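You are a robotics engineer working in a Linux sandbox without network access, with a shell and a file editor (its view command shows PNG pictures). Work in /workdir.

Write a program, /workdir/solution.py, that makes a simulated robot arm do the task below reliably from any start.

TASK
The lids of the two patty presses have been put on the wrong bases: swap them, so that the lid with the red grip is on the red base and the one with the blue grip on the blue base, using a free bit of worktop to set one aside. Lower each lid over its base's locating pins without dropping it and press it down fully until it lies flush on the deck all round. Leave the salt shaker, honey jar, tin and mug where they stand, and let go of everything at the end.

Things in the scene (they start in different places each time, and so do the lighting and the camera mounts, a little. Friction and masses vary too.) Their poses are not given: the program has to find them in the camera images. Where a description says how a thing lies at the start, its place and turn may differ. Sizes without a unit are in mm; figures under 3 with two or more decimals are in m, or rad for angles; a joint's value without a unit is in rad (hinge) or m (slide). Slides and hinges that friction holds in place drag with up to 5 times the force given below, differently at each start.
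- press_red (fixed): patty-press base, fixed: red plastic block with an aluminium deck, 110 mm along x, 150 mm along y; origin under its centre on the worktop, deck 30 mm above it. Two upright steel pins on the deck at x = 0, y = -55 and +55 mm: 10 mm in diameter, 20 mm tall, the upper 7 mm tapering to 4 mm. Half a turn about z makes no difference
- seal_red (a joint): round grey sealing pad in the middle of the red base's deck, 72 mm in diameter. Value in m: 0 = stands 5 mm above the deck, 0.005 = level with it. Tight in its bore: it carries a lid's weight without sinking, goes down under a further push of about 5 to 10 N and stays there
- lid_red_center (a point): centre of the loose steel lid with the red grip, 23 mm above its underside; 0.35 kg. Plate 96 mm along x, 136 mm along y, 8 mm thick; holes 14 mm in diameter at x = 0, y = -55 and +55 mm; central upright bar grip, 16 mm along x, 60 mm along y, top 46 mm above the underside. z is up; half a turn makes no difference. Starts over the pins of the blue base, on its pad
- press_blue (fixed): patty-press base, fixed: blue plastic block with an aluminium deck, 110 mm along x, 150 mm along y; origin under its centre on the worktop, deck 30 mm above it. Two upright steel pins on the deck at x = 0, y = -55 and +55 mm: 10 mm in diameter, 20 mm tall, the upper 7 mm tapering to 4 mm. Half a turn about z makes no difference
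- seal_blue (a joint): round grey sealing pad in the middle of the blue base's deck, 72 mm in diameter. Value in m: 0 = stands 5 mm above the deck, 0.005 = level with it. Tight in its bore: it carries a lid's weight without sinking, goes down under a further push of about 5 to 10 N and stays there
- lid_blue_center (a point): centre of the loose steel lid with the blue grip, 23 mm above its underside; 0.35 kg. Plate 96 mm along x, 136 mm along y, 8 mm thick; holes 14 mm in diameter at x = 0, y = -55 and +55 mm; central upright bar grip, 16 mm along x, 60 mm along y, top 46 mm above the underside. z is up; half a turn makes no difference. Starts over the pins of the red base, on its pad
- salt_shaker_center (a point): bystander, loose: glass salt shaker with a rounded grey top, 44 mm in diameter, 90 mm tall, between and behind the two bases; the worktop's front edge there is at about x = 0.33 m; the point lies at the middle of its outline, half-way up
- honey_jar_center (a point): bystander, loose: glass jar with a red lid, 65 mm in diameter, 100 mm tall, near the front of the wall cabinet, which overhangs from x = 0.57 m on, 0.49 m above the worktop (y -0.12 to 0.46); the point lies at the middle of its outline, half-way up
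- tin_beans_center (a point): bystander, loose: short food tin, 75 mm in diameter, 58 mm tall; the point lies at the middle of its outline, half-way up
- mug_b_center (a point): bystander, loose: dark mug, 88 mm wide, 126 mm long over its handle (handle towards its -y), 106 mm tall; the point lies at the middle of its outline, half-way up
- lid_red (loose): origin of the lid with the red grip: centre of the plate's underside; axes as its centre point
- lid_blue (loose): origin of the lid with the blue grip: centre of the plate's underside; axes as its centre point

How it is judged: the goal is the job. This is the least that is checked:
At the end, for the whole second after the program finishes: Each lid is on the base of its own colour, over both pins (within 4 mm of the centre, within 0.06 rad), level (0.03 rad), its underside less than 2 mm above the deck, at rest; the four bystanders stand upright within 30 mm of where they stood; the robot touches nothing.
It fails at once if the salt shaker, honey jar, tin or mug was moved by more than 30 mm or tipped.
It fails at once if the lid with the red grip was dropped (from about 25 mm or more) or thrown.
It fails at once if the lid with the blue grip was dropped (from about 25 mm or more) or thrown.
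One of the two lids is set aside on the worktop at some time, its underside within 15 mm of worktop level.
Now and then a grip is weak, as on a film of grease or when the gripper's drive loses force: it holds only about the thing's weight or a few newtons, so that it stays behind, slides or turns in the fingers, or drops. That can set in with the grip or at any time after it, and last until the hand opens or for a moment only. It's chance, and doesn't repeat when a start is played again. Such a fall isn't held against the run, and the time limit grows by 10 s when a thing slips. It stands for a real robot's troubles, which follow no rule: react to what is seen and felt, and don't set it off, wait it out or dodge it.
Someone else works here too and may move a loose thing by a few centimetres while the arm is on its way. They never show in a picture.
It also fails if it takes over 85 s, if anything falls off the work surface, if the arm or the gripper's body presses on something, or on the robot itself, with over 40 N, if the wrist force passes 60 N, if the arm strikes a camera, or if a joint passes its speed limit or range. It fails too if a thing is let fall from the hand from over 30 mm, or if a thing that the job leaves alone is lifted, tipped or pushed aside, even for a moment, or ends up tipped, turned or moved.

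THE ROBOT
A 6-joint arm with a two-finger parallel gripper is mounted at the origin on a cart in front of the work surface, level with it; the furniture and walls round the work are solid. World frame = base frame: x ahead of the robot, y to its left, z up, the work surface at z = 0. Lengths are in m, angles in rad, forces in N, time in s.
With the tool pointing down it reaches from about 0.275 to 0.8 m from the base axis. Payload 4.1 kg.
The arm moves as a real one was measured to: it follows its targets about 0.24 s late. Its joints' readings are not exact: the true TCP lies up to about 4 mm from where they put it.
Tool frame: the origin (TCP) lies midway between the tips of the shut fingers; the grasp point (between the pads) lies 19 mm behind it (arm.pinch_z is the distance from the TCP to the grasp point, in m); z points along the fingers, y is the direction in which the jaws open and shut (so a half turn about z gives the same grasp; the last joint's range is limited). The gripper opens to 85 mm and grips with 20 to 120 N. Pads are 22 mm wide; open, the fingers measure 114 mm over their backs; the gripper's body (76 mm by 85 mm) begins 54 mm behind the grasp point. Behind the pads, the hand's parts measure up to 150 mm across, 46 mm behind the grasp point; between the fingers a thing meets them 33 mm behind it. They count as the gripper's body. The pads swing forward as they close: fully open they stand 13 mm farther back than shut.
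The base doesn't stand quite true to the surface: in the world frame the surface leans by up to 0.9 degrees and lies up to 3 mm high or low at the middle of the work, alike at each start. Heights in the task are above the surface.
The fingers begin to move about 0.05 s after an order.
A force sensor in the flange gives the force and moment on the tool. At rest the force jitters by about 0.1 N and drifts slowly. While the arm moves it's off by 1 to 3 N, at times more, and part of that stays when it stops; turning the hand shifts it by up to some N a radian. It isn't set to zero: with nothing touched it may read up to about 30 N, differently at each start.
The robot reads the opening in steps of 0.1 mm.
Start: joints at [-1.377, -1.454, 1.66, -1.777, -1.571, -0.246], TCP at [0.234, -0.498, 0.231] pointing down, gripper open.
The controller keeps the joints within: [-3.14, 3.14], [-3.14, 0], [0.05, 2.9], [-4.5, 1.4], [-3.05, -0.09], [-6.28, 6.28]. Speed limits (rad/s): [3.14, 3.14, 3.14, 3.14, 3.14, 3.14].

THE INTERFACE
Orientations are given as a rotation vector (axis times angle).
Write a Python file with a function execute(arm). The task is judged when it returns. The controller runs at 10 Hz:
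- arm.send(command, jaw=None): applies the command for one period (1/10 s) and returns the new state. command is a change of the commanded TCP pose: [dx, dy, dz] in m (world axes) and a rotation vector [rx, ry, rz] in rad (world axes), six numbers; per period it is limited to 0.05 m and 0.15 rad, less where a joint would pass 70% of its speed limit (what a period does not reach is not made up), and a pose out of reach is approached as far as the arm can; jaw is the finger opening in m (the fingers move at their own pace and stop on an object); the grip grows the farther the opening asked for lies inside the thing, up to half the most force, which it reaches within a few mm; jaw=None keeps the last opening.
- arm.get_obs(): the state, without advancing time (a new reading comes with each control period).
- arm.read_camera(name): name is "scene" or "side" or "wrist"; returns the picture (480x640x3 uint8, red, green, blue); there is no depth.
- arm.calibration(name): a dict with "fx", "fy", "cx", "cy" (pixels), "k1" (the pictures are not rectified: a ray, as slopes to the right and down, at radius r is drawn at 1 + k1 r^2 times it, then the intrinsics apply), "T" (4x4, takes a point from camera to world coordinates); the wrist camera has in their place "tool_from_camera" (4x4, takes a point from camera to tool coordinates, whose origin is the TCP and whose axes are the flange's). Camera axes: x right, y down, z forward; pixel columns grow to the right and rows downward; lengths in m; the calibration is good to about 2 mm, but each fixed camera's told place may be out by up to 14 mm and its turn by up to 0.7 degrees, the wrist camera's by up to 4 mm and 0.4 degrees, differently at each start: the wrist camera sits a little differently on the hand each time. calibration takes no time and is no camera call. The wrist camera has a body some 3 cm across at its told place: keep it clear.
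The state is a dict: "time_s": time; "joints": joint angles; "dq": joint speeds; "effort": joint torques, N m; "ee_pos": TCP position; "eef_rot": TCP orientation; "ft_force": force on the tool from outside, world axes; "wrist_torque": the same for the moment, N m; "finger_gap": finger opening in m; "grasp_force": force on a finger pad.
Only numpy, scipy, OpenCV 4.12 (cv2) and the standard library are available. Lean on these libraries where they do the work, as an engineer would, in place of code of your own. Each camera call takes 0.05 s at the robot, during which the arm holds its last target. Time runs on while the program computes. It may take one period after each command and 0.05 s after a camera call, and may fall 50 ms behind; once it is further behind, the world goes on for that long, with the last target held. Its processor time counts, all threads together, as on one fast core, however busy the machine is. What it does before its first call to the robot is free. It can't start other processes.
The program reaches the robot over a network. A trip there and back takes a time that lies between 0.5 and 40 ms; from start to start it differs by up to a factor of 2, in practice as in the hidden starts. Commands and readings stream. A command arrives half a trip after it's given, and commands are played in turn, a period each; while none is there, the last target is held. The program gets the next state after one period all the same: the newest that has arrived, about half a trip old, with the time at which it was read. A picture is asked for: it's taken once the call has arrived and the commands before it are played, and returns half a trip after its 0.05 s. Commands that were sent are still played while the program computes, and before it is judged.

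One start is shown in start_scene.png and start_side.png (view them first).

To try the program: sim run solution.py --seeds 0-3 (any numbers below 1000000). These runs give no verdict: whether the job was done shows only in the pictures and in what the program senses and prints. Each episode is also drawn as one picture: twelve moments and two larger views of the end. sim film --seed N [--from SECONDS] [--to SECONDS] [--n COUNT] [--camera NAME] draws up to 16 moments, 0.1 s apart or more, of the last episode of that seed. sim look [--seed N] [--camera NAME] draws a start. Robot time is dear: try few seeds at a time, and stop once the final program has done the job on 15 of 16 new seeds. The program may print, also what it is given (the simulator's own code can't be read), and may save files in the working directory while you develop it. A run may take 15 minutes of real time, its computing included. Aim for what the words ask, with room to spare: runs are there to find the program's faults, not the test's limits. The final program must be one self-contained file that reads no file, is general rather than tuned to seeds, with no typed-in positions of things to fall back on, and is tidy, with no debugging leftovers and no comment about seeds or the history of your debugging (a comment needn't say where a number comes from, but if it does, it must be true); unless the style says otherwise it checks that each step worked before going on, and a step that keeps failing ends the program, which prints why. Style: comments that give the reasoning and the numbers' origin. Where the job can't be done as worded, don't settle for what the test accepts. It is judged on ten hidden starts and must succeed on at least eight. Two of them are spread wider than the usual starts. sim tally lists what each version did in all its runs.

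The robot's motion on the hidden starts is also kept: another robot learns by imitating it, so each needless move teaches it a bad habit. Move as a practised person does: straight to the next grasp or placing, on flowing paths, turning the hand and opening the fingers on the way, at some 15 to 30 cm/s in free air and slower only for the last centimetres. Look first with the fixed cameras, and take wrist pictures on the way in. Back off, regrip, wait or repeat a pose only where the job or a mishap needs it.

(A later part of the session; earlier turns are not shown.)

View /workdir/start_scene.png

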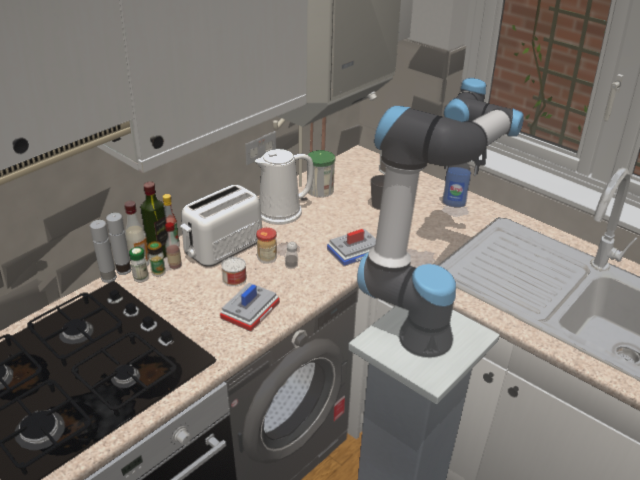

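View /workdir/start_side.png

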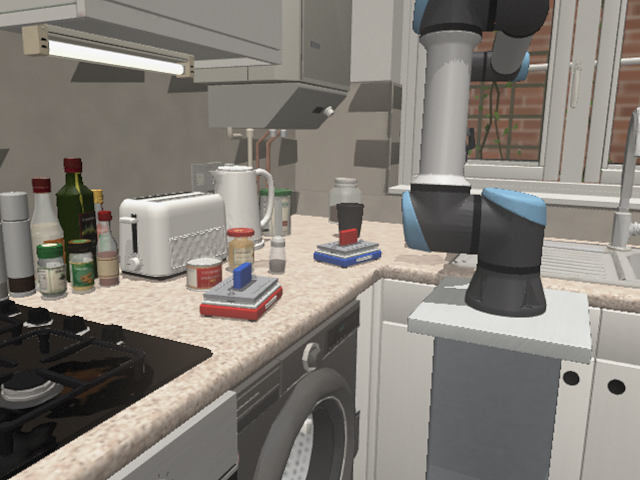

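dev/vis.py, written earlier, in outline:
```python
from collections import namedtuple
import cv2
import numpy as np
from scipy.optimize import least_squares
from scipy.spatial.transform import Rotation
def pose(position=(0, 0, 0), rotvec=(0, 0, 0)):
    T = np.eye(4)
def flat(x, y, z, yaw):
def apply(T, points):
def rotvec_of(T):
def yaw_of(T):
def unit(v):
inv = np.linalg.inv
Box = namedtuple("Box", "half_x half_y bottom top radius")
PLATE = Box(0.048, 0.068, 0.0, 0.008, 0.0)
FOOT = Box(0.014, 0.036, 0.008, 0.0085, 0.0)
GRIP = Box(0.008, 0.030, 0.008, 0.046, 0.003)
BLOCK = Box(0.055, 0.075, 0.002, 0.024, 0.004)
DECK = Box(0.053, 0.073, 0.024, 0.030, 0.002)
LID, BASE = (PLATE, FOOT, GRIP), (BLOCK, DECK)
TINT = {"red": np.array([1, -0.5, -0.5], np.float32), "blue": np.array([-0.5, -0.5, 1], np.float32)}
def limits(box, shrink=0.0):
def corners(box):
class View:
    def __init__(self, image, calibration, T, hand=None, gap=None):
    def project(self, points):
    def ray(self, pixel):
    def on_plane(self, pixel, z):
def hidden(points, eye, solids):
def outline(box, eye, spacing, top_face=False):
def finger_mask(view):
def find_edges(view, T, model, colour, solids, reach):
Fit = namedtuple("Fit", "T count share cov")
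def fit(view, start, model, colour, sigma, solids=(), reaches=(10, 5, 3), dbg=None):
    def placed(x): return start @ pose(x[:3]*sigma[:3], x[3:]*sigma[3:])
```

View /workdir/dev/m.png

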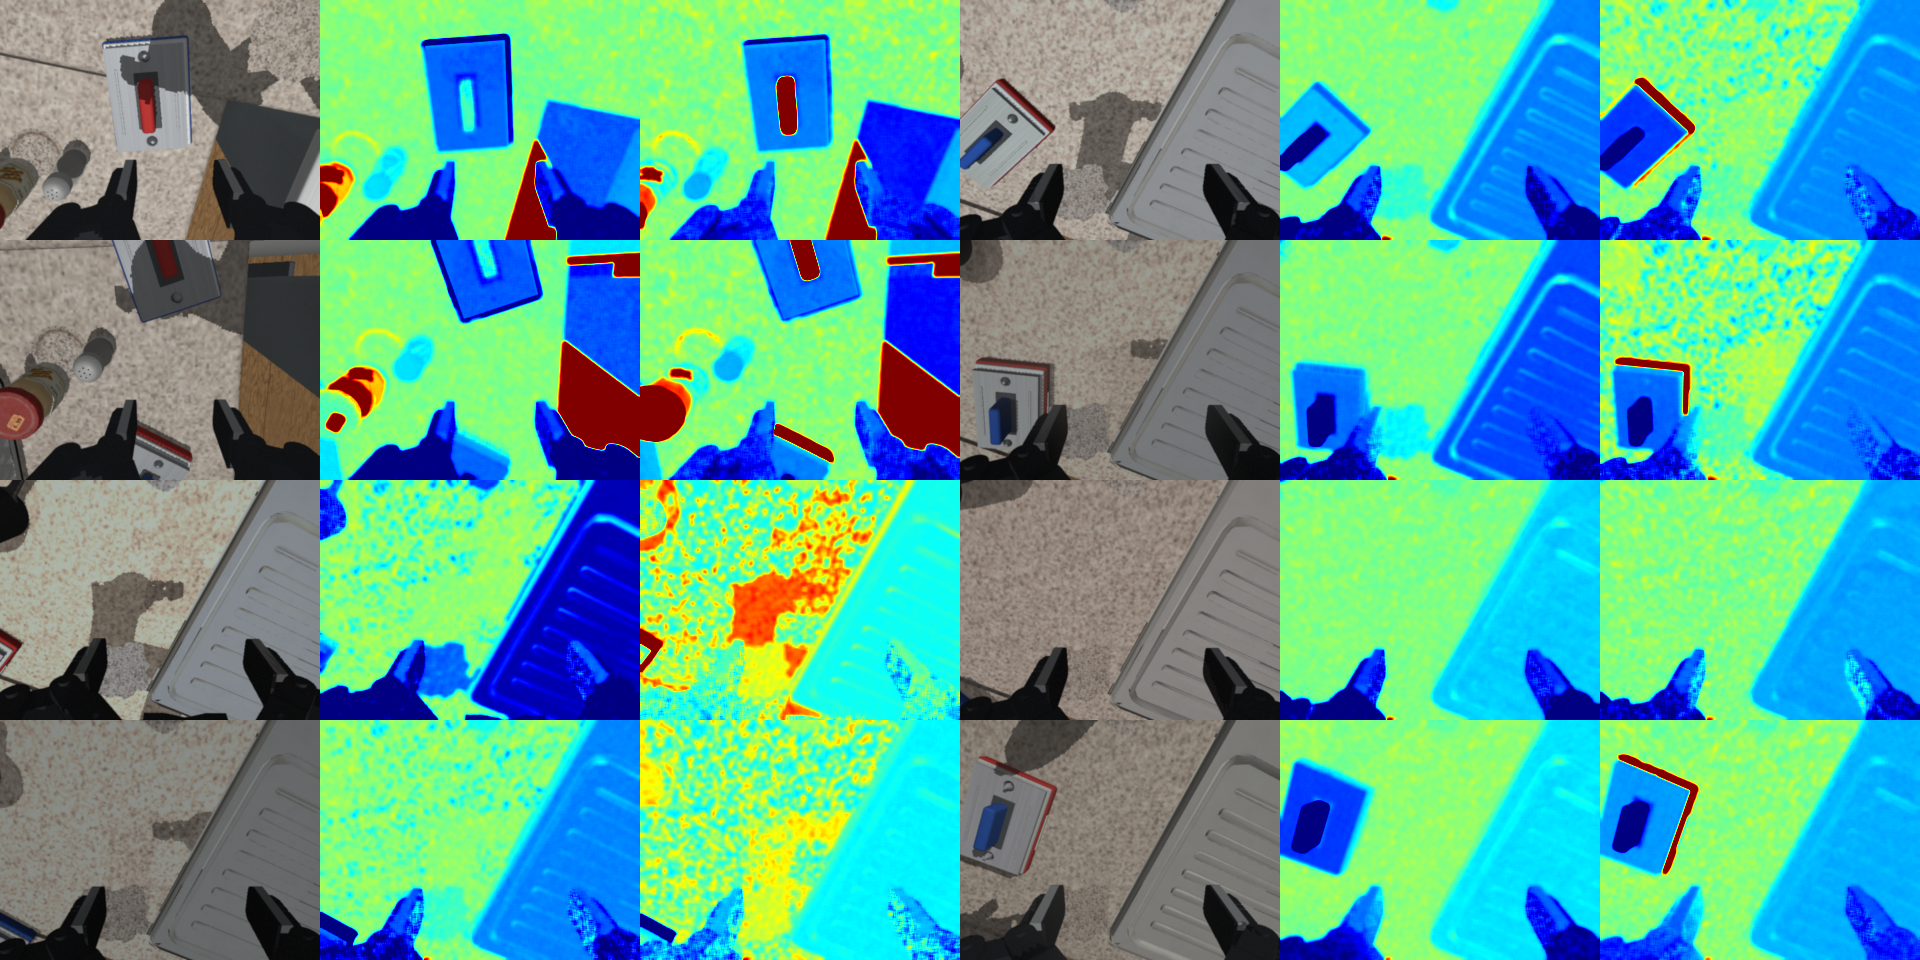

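```bash
cd /workdir; cat > dev/vis.py <<'E'
"""Swap the lids of two patty presses.

The fixed cameras find both presses to a few centimetres. On the way in, the wrist camera fits
the known shapes to the picture's edges and maps the bare worktop. The nearer lid is set aside,
the other one is carried across and pressed home, and then the first one is. Bases and held lids
are measured with the same camera from the same side, so that the errors of the camera's mount
and of the joints' readings drop out of the placing.
"""
from collections import namedtuple

import cv2
import numpy as np
from numpy.linalg import inv, norm
from scipy.optimize import least_squares
from scipy.spatial.transform import Rotation

cv2.setNumThreads(1)  # all threads' time is charged, so more of them gain nothing


# ------------------------------------------------------------------ poses (4x4 matrices)

def pose(position=(0, 0, 0), rotvec=(0, 0, 0)):
    T = np.eye(4)
    T[:3, :3] = cv2.Rodrigues(np.array(rotvec, float))[0]
    T[:3, 3] = position
    return T


def upright(x, y, z, yaw):
    return pose((x, y, z), (0, 0, yaw))


def raised(T, height):
    return T @ pose((0, 0, height))


def apply(T, points):
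    return points @ T[:3, :3].T + T[:3, 3]


def turn_between(A, B):
    """The rotation vector, in world axes, that turns A into B."""
    return Rotation.from_matrix(B[:3, :3] @ A[:3, :3].T).as_rotvec()


def blend(A, B, share):
    T = pose(rotvec=share * turn_between(A, B)) @ A
    T[:3, 3] = A[:3, 3] + share * (B[:3, 3] - A[:3, 3])
    return T


def yaw_of(T):
    return np.arctan2(T[1, 0], T[0, 0])


def tilt_of(T):
    return np.arccos(np.clip(T[2, 2], -1, 1))


def unit(v):
    return v / np.maximum(norm(v, axis=-1, keepdims=True), 1e-12)


# ------------------------------------------------------------------ shapes

# A box with rounded edges, and what marks its outline in a picture: it is more "coloured",
# more "grey" or more "dark" than what lies round it, or there is "any" step.
Box = namedtuple("Box", "low high radius mark")


def centred_box(size_x, size_y, bottom, top, radius, mark):
    return Box(np.array([-size_x / 2, -size_y / 2, bottom]),
               np.array([size_x / 2, size_y / 2, top]), radius, mark)


# The sizes are the task's. The dark foot under the grip, the step between block and deck and the
# radii were measured in wrist pictures.
PLATE = centred_box(0.096, 0.136, 0.0, 0.008, 0.0, "any")
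FOOT = centred_box(0.030, 0.074, 0.008, 0.009, 0.0, "dark")
GRIP = centred_box(0.016, 0.060, 0.006, 0.046, 0.003, "coloured")
BLOCK = centred_box(0.110, 0.150, 0.002, 0.024, 0.004, "coloured")
DECK = centred_box(0.106, 0.146, 0.022, 0.030, 0.002, "grey")
LID, BASE = (PLATE, FOOT, GRIP), (BLOCK, DECK)
DECK_HEIGHT = 0.030
PAD_HEIGHT = 0.035
PIN_HEIGHT = 0.050
OTHER = {"red": "blue", "blue": "red"}
TINT = {"red": np.float32([1, -0.5, -0.5]), "blue": np.float32([-0.5, -0.5, 1])}


def corners(box):
    return np.array(np.meshgrid(*zip(box.low, box.high))).reshape(3, -1).T


def finger_boxes(gap, parts):
    """Boxes on both fingers, in the tool frame. A part is (half width, from, to, from, to): across
    from the pad's face outwards, then back from the tip."""
    tip = -0.013 * (gap / 0.085) ** 3  # the pads swing back by 13 mm, mostly when nearly open
    boxes = []
    for half_width, inner, outer, front, back in parts:
        for side in (-1, 1):
            y = sorted((side * (gap / 2 + inner), side * (gap / 2 + outer)))
            boxes.append(Box(np.array([-half_width, y[0], tip - back]),
                             np.array([half_width, y[1], tip - front]), 0.0, "dark"))
    return boxes


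PAD_FACE = [(0.011, 0.0, 0.0001, 0.0, 0.030)]
FINGER_HULL = [(0.012, -0.001, 0.009, -0.001, 0.038), (0.010, 0.0, 0.016, 0.014, 0.045),
               (0.018, -0.002, 0.022, 0.036, 0.08), (0.016, 0.0, 0.040, 0.045, 0.08)]


# ------------------------------------------------------------------ pictures

class View:
    """A picture, with the pose of its camera and, for the wrist camera, of the hand."""

    def __init__(self, image, calibration, camera, hand=None, gap=None):
        self.image, self.camera, self.hand = image, camera, hand
        self.eye = camera[:3, 3]
        self.focal = np.array([calibration["fx"], calibration["fy"]])
        self.centre = np.array([calibration["cx"], calibration["cy"]])
        self.k1 = calibration["k1"]
        self.blocked = np.zeros(image.shape[:2], np.uint8)
        if gap is not None:
            for box in finger_boxes(gap, FINGER_HULL):
                fill(self.blocked, self.project(apply(hand, corners(box))), 1)

    def project(self, points):
        q = (points - self.eye) @ self.camera[:3, :3]
        # Slopes over 1 are outside every picture, and the distortion would fold them back in.
        s = np.clip(q[..., :2] / np.maximum(q[..., 2:], 1e-3), -1, 1)
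        return s * (1 + self.k1 * (s * s).sum(-1, keepdims=True)) * self.focal + self.centre

    def on_plane(self, pixel, z):
        slopes = (np.array(pixel, float) - self.centre) / self.focal
        slopes = cv2.undistortPoints(slopes.reshape(1, 1, 2), np.eye(3), np.array([self.k1, 0, 0, 0]))
        ray = self.camera[:3, :3] @ np.append(slopes, 1)
        return self.eye + ray * (z - self.eye[2]) / ray[2]

    def colour_mask(self, colour):
        """Strong red or blue. The limits keep out the wooden floor and the arm's pale blue caps."""
        r, g, b = cv2.split(cv2.blur(self.image, (2, 2)).astype(np.float32))
        level = (r + g + b) / 3 + 8
        mask = r - g > 0.6 * level if colour == "red" else b - g > 0.36 * level
        return mask.astype(np.uint8)


def fill(canvas, pixels, value):
    cv2.fillConvexPoly(canvas, cv2.convexHull(np.int32(pixels * 16)), value, shift=4)


def search_lid(view, colour, z, base_colour=None, near=None, within=np.inf):
    """Rough pose of a level lid at height z, on a base if base_colour is given: round each blob
    of the grip's colour, match a drawing of the coloured parts at each of 12 turns.
    Returns (score, pose); a perfect match scores 1."""
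    colours = [colour] + ([base_colour] if base_colour else [])
    masks = [view.colour_mask(c) for c in colours]
    # +1 where the colour is, -1 where it isn't, 0 behind the fingers and outside the picture.
    evidence = np.dstack([(2 * m.astype(np.float32) - 1) * (1 - view.blocked) for m in masks])
    best = (0.0, None)
    _, _, stats, centroids = cv2.connectedComponentsWithStats(masks[0])
    for area, centroid in zip(stats[1:, cv2.CC_STAT_AREA], centroids[1:]):
        if area < 20:
            continue
        seed = view.on_plane(centroid, z + 0.03)
        pixel = norm(seed - view.eye) / view.focal[0]
        if (area * pixel ** 2 < 2.5e-4 or seed[0] < 0.1 or not 0.2 < norm(seed[:2]) < 0.9
                or near is not None and norm(seed[:2] - near[:2]) > within):
            continue  # smaller than a quarter of the grip's top, or not where it is looked for
        # Work at 2.5 mm a pixel: a 96-pixel drawing, slid by up to 16 pixels either way.
        zoom = pixel / 0.0025
        origin = view.project(seed - (0, 0, 0.03)) - 64 / zoom
        window = cv2.warpAffine(evidence, np.c_[np.eye(2), -origin] * zoom, (128, 128))
        for yaw in np.arange(-6, 6) * np.pi / 12:
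            T = upright(seed[0], seed[1], z, yaw)
            parts = [(T, PLATE, 9), (T, GRIP, 1)]
            if base_colour:
                parts = [(raised(T, -z), BLOCK, 2), (raised(T, -z), DECK, 9)] + parts
            drawing = np.zeros((96, 96), np.uint8)
            for frame, box, label in parts:
                fill(drawing, (view.project(apply(frame, corners(box))) - origin) * zoom - 16, label)
            weights = []
            for label in range(1, len(colours) + 1):
                inside = np.uint8(drawing == label)
                ring = cv2.dilate(inside, np.ones((7, 7), np.uint8)) - inside
                weights.append(inside / max(inside.sum(), 1) - ring / max(ring.sum(), 1))
            template = np.float32(np.dstack(weights)) / (2 * len(colours))
            _, score, _, at = cv2.minMaxLoc(cv2.matchTemplate(window, template, cv2.TM_CCORR))
            if score > best[0]:
                x, y, _ = view.on_plane(view.project(seed) + (np.array(at) - 16) / zoom, seed[2])
                best = (score, upright(x, y, z, yaw))
    return best


def outline(box, eye):
    """Points every 4 mm on the box's outline as seen from eye, with the directions along the
    outline and out of it. The rim of a sharp-edged top face shows too."""
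    ends = np.array([box.low + box.radius, box.high - box.radius])
    facing = np.array([eye < ends[0], eye > ends[1]])
    points, along = [], []
    for k, i, j in ((0, 1, 2), (1, 0, 2), (2, 0, 1)):
        n = int((ends[1, k] - ends[0, k]) / 0.004)
        for a, b in ((0, 0), (0, 1), (1, 0), (1, 1)):
            if facing[a, i] != facing[b, j] or box is PLATE and j == 2 and b == 1:
                p = np.empty((n, 3))
                p[:, i], p[:, j] = ends[a, i], ends[b, j]
                p[:, k] = np.linspace(*ends[:, k], 2 * n + 1)[1::2]
                points.append(p)
                along.append(np.tile(np.eye(3)[k], (n, 1)))
    points, along = np.vstack(points), np.vstack(along)
    out = unit(np.cross(along, points - eye))
    out *= np.sign(((points - ends.mean(0)) * out).sum(1, keepdims=True))
    return points + box.radius * out, along, out


def hidden(points, eye, solids):
    """Which points are out of sight behind any of the (pose, box) solids."""
    result = np.zeros(len(points), bool)
    for T, box in solids:
        back = inv(T)
        p = apply(back, points)
        sight = apply(back, eye) - p + 1e-12
        a, b = (box.low - p) / sight, (box.high - p) / sight
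        result |= np.maximum(a, b).min(1) > np.maximum(np.minimum(a, b).max(1), 0.02)
    return result


def find_edges(view, T, box, colour, solids, reach):
    """Look up to reach pixels across the box's outline for the step that marks it. Returns the
    model points, the pixels found for them, the normals there, and how many points were tried."""
    p, along, out = outline(box, apply(inv(T), view.eye))
    uv = view.project(apply(T, p))
    seen = (uv > 4).all(1) & (uv < (635, 475)).all(1)
    seen[seen] = view.blocked[np.int32(uv[seen, 1]), np.int32(uv[seen, 0])] == 0
    seen &= ~hidden(apply(T, p - 0.0005 * out), view.eye, solids)
    p, along, out, uv = p[seen], along[seen], out[seen], uv[seen]
    if not len(p):
        return p, uv, uv, 0
    tangent = view.project(apply(T, p + 0.002 * along)) - uv
    normal = unit(tangent[:, ::-1] * (1, -1))
    normal *= np.sign(((view.project(apply(T, p + 0.001 * out)) - uv) * normal).sum(1, keepdims=True))
    # Averaging along the outline keeps true edges and smears speckle and the shadows' ragged rims.
    steps = np.arange(-reach - 2, reach + 3)
    grid = (uv[:, None, None] + steps[:, None, None] * normal[:, None, None]
            + np.linspace(-1, 1, 5)[:, None] * tangent[:, None, None])
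    profile = cv2.remap(view.image, np.float32(grid).reshape(len(p), -1, 2), None, cv2.INTER_LINEAR,
                        borderMode=cv2.BORDER_REPLICATE).reshape(len(p), -1, 5, 3).mean(2)
    drop = profile[:, :-2] - profile[:, 2:]
    level = (profile[:, :-2] + profile[:, 2:]).mean(2) / 2 + 8
    if box.mark == "any":  # but not the step to a base's coloured rim, which runs close by
        step = np.hypot(drop.mean(2), 2 * (drop[..., 0] - drop[..., 2]))
        strength = step / level / 0.07 * (np.ptp(drop, axis=2) < 0.2 * level)
    else:
        step = -drop.mean(2) if box.mark == "dark" else drop @ TINT[colour]
        step = -step if box.mark == "grey" else step
        strength = step / level / 0.15
    peak = (step[:, 1:-1] >= step[:, :-2]) & (step[:, 1:-1] > step[:, 2:]) & (strength[:, 1:-1] > 1)
    merit = peak * np.minimum(strength[:, 1:-1], 3) / (1 + 2 * (steps[2:-2] / reach) ** 2)
    rows, best = np.arange(len(p)), merit.argmax(1)
    a, b, c = (step[rows, best + k] for k in range(3))
    offset = best - reach + 0.5 * (a - c) / np.minimum(a - 2 * b + c, -1e-6)
    found = merit[rows, best] > 0
    return p[found], (uv + offset[:, None] * normal)[found], normal[found], len(p)


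# count: outline points that lie within a pixel of an edge; share: of those tried;
# spread: standard deviations of the position, in the thing's axes.
Fit = namedtuple("Fit", "pose count share spread")


def fit_shape(view, start, stages, colour, doubt, solids=(), own=()):
    """Fit a shape's pose to the picture. stages are (boxes, reach in pixels); doubt is how far
    start may be out, along and about its own axes; own are its boxes that can hide others."""
    doubt, x = np.array(doubt, float), np.zeros(6)

    def placed(x):
        return start @ pose(x[:3] * doubt[:3], x[3:] * doubt[3:])

    def misses(x):
        return ((view.project(apply(placed(x), points)) - pixels) * normals).sum(1)

    def residuals(x):  # Cauchy loss on the edges only, plain squares on the prior
        e, scale = misses(x), reach / 5
        return np.concatenate([np.sign(e) * scale * np.sqrt(np.log1p((e / scale) ** 2)), x])

    for boxes, reach in stages:
        T = placed(x)
        found = [find_edges(view, T, box, colour, [*solids, *((T, b) for b in own if b is not box)], reach)
                 for box in boxes]
        points, pixels, normals = (np.vstack([f[k] for f in found]) for k in range(3))
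        if len(points) < 8:
            return Fit(start, 0, 0.0, doubt[:3])
        solution = least_squares(residuals, x, method="lm", max_nfev=45, xtol=1e-3, ftol=1e-3)
        x = solution.x
    count = int((np.abs(misses(x)) < 1).sum())
    spread = np.sqrt(np.diag(inv(solution.jac.T @ solution.jac)))[:3] * doubt[:3]
    return Fit(placed(x), count, count / sum(f[3] for f in found), spread)


def fit_lid(view, start, colour, doubt):
    """Grip and foot first: nothing else looks like them, whereas several lines run beside the
    plate's edge."""
    core = (FOOT, GRIP)
    return fit_shape(view, start, [(core, 10), (core, 5), (LID, 4), (LID, 3)], colour, doubt, own=[GRIP])


def fit_base(view, start, colour, lid_pose, doubt):
    return fit_shape(view, start, [(BASE, 6), (BASE, 3)], colour, doubt,
                     solids=[(lid_pose, PLATE), (lid_pose, GRIP)])


def true_mount(image, calibration, gap):
    """The wrist camera's told place is up to 4 mm out, twice the play of the pins in the holes.
    The black faces of the pads are at a known place in the tool frame, and correct it."""
    told = np.array(calibration["tool_from_camera"])
    pads = finger_boxes(gap, PAD_FACE)
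    fit = fit_shape(View(image, calibration, told), np.eye(4), [(pads, 16), (pads, 6), (pads, 3)],
                    None, [0.003] * 3 + [1e-5] * 3)
    return inv(fit.pose) @ told, fit
E
cat > dev/t1.py <<'E'
import sys,pickle,time; sys.path.insert(0,'dev')
from vis import *
import vis
np.set_printoptions(precision=2,suppress=True,linewidth=200)
cal,log,pics=pickle.load(open('dev/q0.pkl','rb'))
w=[p for p in pics if p[0]=='wrist']
def show(T): return np.r_[T[:3,3]*1000,np.degrees(turn_between(np.eye(4),T))]
M,f=true_mount(w[0][1],cal['wrist'],w[0][3]['finger_gap']); print(show(f.pose),f[1:])
def mk(p,f=0.3):
    _,im,a,b,_=p; H=blend(pose(a['ee_pos'],a['eef_rot']),pose(b['ee_pos'],b['eef_rot']),f)
    return View(im,cal['wrist'],H@M,H,b['finger_gap'])
def draw(v,items,s=2):
    im=cv2.resize((255*(v.image[...,::-1]/255)**.7).astype('uint8'),None,fx=s,fy=s); m=cv2.resize(v.blocked,None,fx=s,fy=s); im[m>0,0]=np.minimum(im[m>0,0],200)+50
    for T,boxes in items:
      for b in boxes:
        for tt in v.project(apply(T,outline(b,apply(inv(T),v.eye))[0])): cv2.circle(im,tuple(((tt+.5)*s-.5).round().astype(int)),1,(0,255,0),-1)
    return im
def bias(v,T,boxes,c,sol):
    s=''
    for b in boxes:
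        p,px,n,_=find_edges(v,T,b,c,[x for x in sol if x[1] is not b],3)
        if len(p)==0: continue
        e=((px-v.project(apply(T,p)))*n).sum(1); sx=np.abs(p[:,0])>b.high[0]-b.radius-1e-4
        s+=' |'+' '.join('%.1f(%d)'%(np.median(e[k]),k.sum()) if k.any() else '-' for k in (sx&(p[:,0]>0),sx&(p[:,0]<0),~sx&(p[:,1]<0),~sx&(p[:,1]>0)))
    return s
if __name__=='__main__':
  import glob
  for g in glob.glob('dev/p_*.pkl'):
    d=pickle.load(open(g,'rb')); _,f=true_mount(d['wrist'][0],d['wrist'][1],.0854); print(show(f.pose),f[1:])
    for n in ('scene','side'):
        for c in OTHER:
            t=time.process_time(); s,T=search_lid(View(*d[n],d[n][1]['T']),c,.035,OTHER[c]); print(n,c,round(s,2),show(T),time.process_time()-t)
  v=mk(w[0]); out=[draw(v,[(v.hand,finger_boxes(.0854,PAD_FACE))])]
  for ids,cl in ((range(2,13),'red'),(range(13,21),'blue')):
    for i in ids:
        v=mk(w[i]); t=time.process_time(); s,L=search_lid(v,cl,.035); t1=time.process_time()
        if L is None: print(i,'none'); continue
        f=fit_lid(v,L,cl,[.005,.005,.005,.01,.01,.1])
        g=fit_base(v,raised(f.pose,-.035),OTHER[cl],f.pose,[.002,.002,.0003,.001,.001,.02])
        print(i,round(s,2),show(L)[[0,1,5]],show(f.pose),f.count,round(f.share,2),f.spread*1e3,show(inv(f.pose)@g.pose)[[0,1,5]],g.count,round(g.share,2),'%.3f %.3f'%(t1-t,time.process_time()-t1))
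        print('      ',bias(v,f.pose,LID,cl,[(f.pose,GRIP)]),'   ',bias(v,g.pose,BASE,OTHER[cl],[(f.pose,PLATE)]))
        if i in(10,4,15): out.append(draw(v,[(f.pose,LID),(g.pose,BASE)]))
  cv2.imwrite('dev/m.png',np.vstack([np.hstack(out[:2]),np.hstack(out[2:])]))
E
python3 dev/t1.py
```

View /workdir/dev/m.png

```text
[ 1.13  2.13 -1.3   0.   -0.   -0.  ] (22, 0.4583333333333333, array([0., 0., 0.]))
[ 1.7  -1.73 -0.72  0.   -0.   -0.  ] (23, 0.4791666666666667, array([0., 0., 0.]))
scene red 0.53 [515.68 224.71  35.     0.     0.     0.  ] 0.09407851899999997
scene blue 0.62 [ 488.9  -171.25   35.      0.      0.     30.  ] 0.06923336999999985
side red 0.67 [518.3  192.32  35.     0.     0.     0.  ] 0.08893079199999998
side blue 0.67 [ 486.17 -205.36   35.      0.      0.     30.  ] 0.04980520799999999
[ 1.16  2.12 -1.38 -0.   -0.   -0.  ] (22, 0.4583333333333333, array([0., 0., 0.]))
scene red 0.5 [ 402.53 -169.09   35.      0.      0.     15.  ] 0.1094216170000002
scene blue 0.49 [458.89 166.7   35.     0.     0.   -30.  ] 0.06905943999999997
side red 0.6 [ 413.79 -131.48   35.      0.      0.     15.  ] 0.06891659900000002
side blue 0.57 [462.66 186.11  35.     0.     0.   -30.  ] 0.04843595600000006
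2 none
3 0.39 [ 423.23 -165.12   15.  ] [ 425.   -167.12   37.32    0.28   -0.21   16.11] 77 0.78 [1.1  1.15 1.52] [ 0.79  0.84 -0.62] 72 0.94 0.013 0.020
        |- 2.0(21) 0.2(40) - |0.6(4) -1.0(4) -0.6(7) - |-0.3(17) -2.5(4) -2.3(2) -      |- 0.4(11) 0.0(25) - |- -0.2(13) -0.0(23) -
4 0.42 [ 428.59 -164.95    0.  ] [ 424.86 -168.28   37.27    0.41   -0.38   15.81] 118 0.78 [0.47 0.7  1.26] [-0.07  0.6  -0.33] 81 0.9 0.013 0.023
        |-0.1(26) 0.1(29) 0.0(48) - |-0.1(4) -0.4(12) -0.6(7) - |-1.0(12) -1.4(10) -1.9(2) -      |-0.7(3) 0.6(17) 0.1(25) - |- -0.2(17) -0.1(25) -
5 0.54 [ 424.58 -162.47   15.  ] [ 426.34 -164.21   33.28    0.3    -1.13   15.84] 139 0.81 [0.3  0.31 0.82] [-1.51 -1.79 -0.38] 111 0.97 0.013 0.026
        |0.1(34) -0.3(33) 1.4(48) - |-0.2(4) 0.3(14) 1.5(7) - |-0.2(17) -0.4(12) 0.4(2) -      |-0.2(3) 0.5(38) 0.2(25) - |- -0.1(20) -0.2(25) -
6 0.7 [ 422.95 -165.83   15.  ] [ 425.58 -167.83   38.4     0.24   -0.7    16.  ] 166 0.81 [0.14 0.18 0.5 ] [-0.5  -0.01 -0.4 ] 125 0.96 0.013 0.023
        |-0.0(36) 0.6(36) 0.1(48) -0.0(12) |0.1(4) -0.6(18) -0.2(7) -0.3(2) |-0.2(21) -1.0(18) -0.7(2) -      |-0.9(4) 0.3(38) 0.2(25) - |- -0.4(34) -0.1(25) -
7 0.77 [ 426.17 -170.93   15.  ] [ 425.69 -168.13   37.45    0.56   -0.56   15.96] 218 0.95 [0.08 0.1  0.37] [-1.02 -0.59 -0.26] 123 0.77 0.013 0.024
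        |-0.1(36) -0.0(36) 0.2(48) 0.0(18) |-0.0(18) 0.0(18) -0.3(7) -0.2(3) |-0.2(21) -0.4(21) -0.5(2) -1.7(2)      |-0.3(4) 0.5(38) 0.3(25) - |- -0.6(34) -0.4(25) -
8 0.77 [ 426.17 -170.9    15.  ] [ 425.78 -168.21   37.75    0.46   -0.65   15.88] 220 0.94 [0.07 0.09 0.37] [-1.09 -0.54 -0.16] 122 0.68 0.022 0.025
        |0.1(36) -0.0(36) 0.1(48) 0.0(22) |-0.1(18) 0.1(18) -0.3(7) -0.2(3) |-0.2(21) -0.3(21) -0.5(2) -1.8(2)      |-0.2(4) 0.6(38) 0.3(25) - |- -0.7(34) -0.4(25) -
9 0.78 [ 426.17 -170.86   15.  ] [ 425.79 -168.17   37.71    0.47   -0.63   15.84] 223 0.95 [0.07 0.09 0.37] [-1.08 -0.6  -0.1 ] 117 0.65 0.023 0.025
        |0.0(36) -0.0(36) 0.1(47) 0.0(23) |-0.1(18) 0.0(18) -0.3(7) -0.2(3) |-0.2(21) -0.3(21) -0.5(2) -1.8(2)      |-0.3(4) 0.7(38) 0.3(25) - |- -0.6(34) -0.5(25) -
10 0.73 [ 425.95 -170.44   15.  ] [ 425.28 -167.94   37.42    0.63   -0.42   15.71] 200 0.93 [0.05 0.07 0.21] [-1.15 -0.92  0.1 ] 88 0.68 0.013 0.024
        |-0.1(32) -0.0(36) 0.3(48) 0.0(15) |-0.1(16) -0.2(18) -0.6(7) 0.1(2) |-0.4(17) -0.5(21) -1.0(2) -1.2(2)      |-0.1(4) 1.0(38) 0.3(25) - |- -0.6(34) -1.0(25) -
11 0.78 [ 425.94 -167.8    15.  ] [ 425.95 -167.57   37.6     0.4    -0.56   15.58] 225 0.95 [0.07 0.08 0.34] [-1.18 -0.87  0.16] 112 0.68 0.023 0.024
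        |0.0(36) -0.1(36) 0.1(48) 0.1(24) |-0.0(18) 0.0(18) -0.3(7) -0.1(3) |-0.2(21) -0.3(21) -0.4(2) -1.8(2)      |-0.2(4) 0.8(38) 0.4(25) - |- -0.6(35) -0.6(25) -
12 0.78 [ 426.51 -171.09   15.  ] [ 426.02 -168.09   37.03    0.37   -0.07   15.64] 182 0.88 [0.07 0.09 0.39] [-1.37 -0.73 -0.06] 98 0.57 0.032 0.023
        |-0.6(19) -0.1(34) 0.3(23) 0.2(24) |-0.0(18) -0.2(18) 0.2(7) -0.1(3) |-0.6(21) -0.1(21) 0.2(2) -2.0(2)      |0.0(35) 0.3(34) 0.9(16) - |-2.1(9) -1.2(33) -0.3(17) -
13 none
14 0.69 [476.47 174.36 -30.  ] [477.15 176.75  37.56   0.47   1.   -33.22] 144 0.82 [0.27 0.53 0.78] [1.27 0.62 0.06] 70 1.0 0.012 0.022
        |-0.0(29) 0.1(24) 0.1(44) 0.5(4) |0.1(18) -0.1(5) -0.6(7) 1.5(2) |-0.7(21) -0.5(20) -2.4(2) -      |0.0(12) - 0.0(24) - |-0.0(11) - -0.0(23) -
15 0.81 [477.36 176.06 -30.  ] [477.24 174.63  39.35   0.89   0.57 -33.45] 185 0.9 [0.12 0.24 0.49] [ 1.69 -0.01  0.1 ] 97 0.97 0.013 0.022
        |-0.2(23) 0.0(35) 0.2(48) 0.2(22) |0.1(18) -0.1(5) -0.3(7) 0.3(2) |-0.4(21) -0.6(21) -1.8(2) -0.5(2)      |0.3(24) -0.4(3) 0.3(25) - |-0.4(20) - -0.3(25) -
16 0.81 [477.42 175.01 -30.  ] [477.34 173.31  40.82   0.47   0.27 -33.43] 169 0.74 [0.08 0.15 0.44] [ 1.27  0.04 -0.08] 111 0.59 0.014 0.023
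        |0.4(31) -0.0(34) -0.1(48) 0.0(21) |-0.1(18) 0.1(18) -0.4(6) -0.0(3) |-1.3(21) -0.2(21) -1.2(2) -1.1(2)      |0.4(35) -0.8(4) 0.3(25) - |-0.9(31) -3.1(1) -0.2(25) -
17 0.81 [477.53 174.49 -30.  ] [477.5  173.27  40.35   0.57   0.2  -33.46] 197 0.86 [0.08 0.13 0.46] [ 1.66 -0.33  0.03] 92 0.57 0.013 0.023
        |-0.0(34) 0.2(35) 0.2(48) 0.1(20) |-0.1(18) 0.1(18) -0.5(7) 0.0(3) |-0.4(21) -0.2(21) -0.8(2) -1.3(2)      |0.2(38) -0.2(4) 0.4(25) - |-1.4(34) -1.2(27) -0.3(25) -
18 0.8 [477.49 174.37 -30.  ] [477.46 173.3   40.51   0.55   0.26 -33.46] 195 0.85 [0.08 0.13 0.47] [ 1.69 -0.28  0.03] 93 0.57 0.012 0.024
        |-0.0(34) 0.2(34) 0.1(48) 0.1(20) |-0.1(18) 0.1(18) -0.5(7) -0.0(3) |-0.3(21) -0.1(21) -0.7(2) -1.4(2)      |0.2(38) -0.3(4) 0.4(25) - |-1.4(34) -1.3(26) -0.2(25) -
19 0.8 [477.51 174.4  -30.  ] [477.47 173.3   40.51   0.53   0.24 -33.46] 195 0.85 [0.08 0.13 0.47] [ 1.67 -0.29  0.02] 92 0.57 0.013 0.025
        |0.0(34) 0.2(35) 0.1(48) 0.1(20) |-0.1(18) 0.1(18) -0.5(7) -0.0(3) |-0.3(21) -0.1(21) -0.7(2) -1.4(2)      |0.2(38) -0.2(4) 0.4(25) - |-1.4(34) -1.3(26) -0.3(25) -
20 0.82 [475.86 173.39 -30.  ] [476.7  173.63  40.68   0.57   0.39 -33.36] 181 0.85 [0.06 0.09 0.23] [ 1.62 -0.26 -0.35] 72 0.62 0.013 0.028
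        |-0.1(28) 0.1(25) 0.1(48) 0.0(19) |-0.1(18) -0.1(18) -0.9(7) 0.2(3) |0.1(21) -0.1(21) -1.6(2) -1.0(2)      |0.5(32) -0.2(4) 0.6(25) - |-1.4(29) - -0.7(25) -
```

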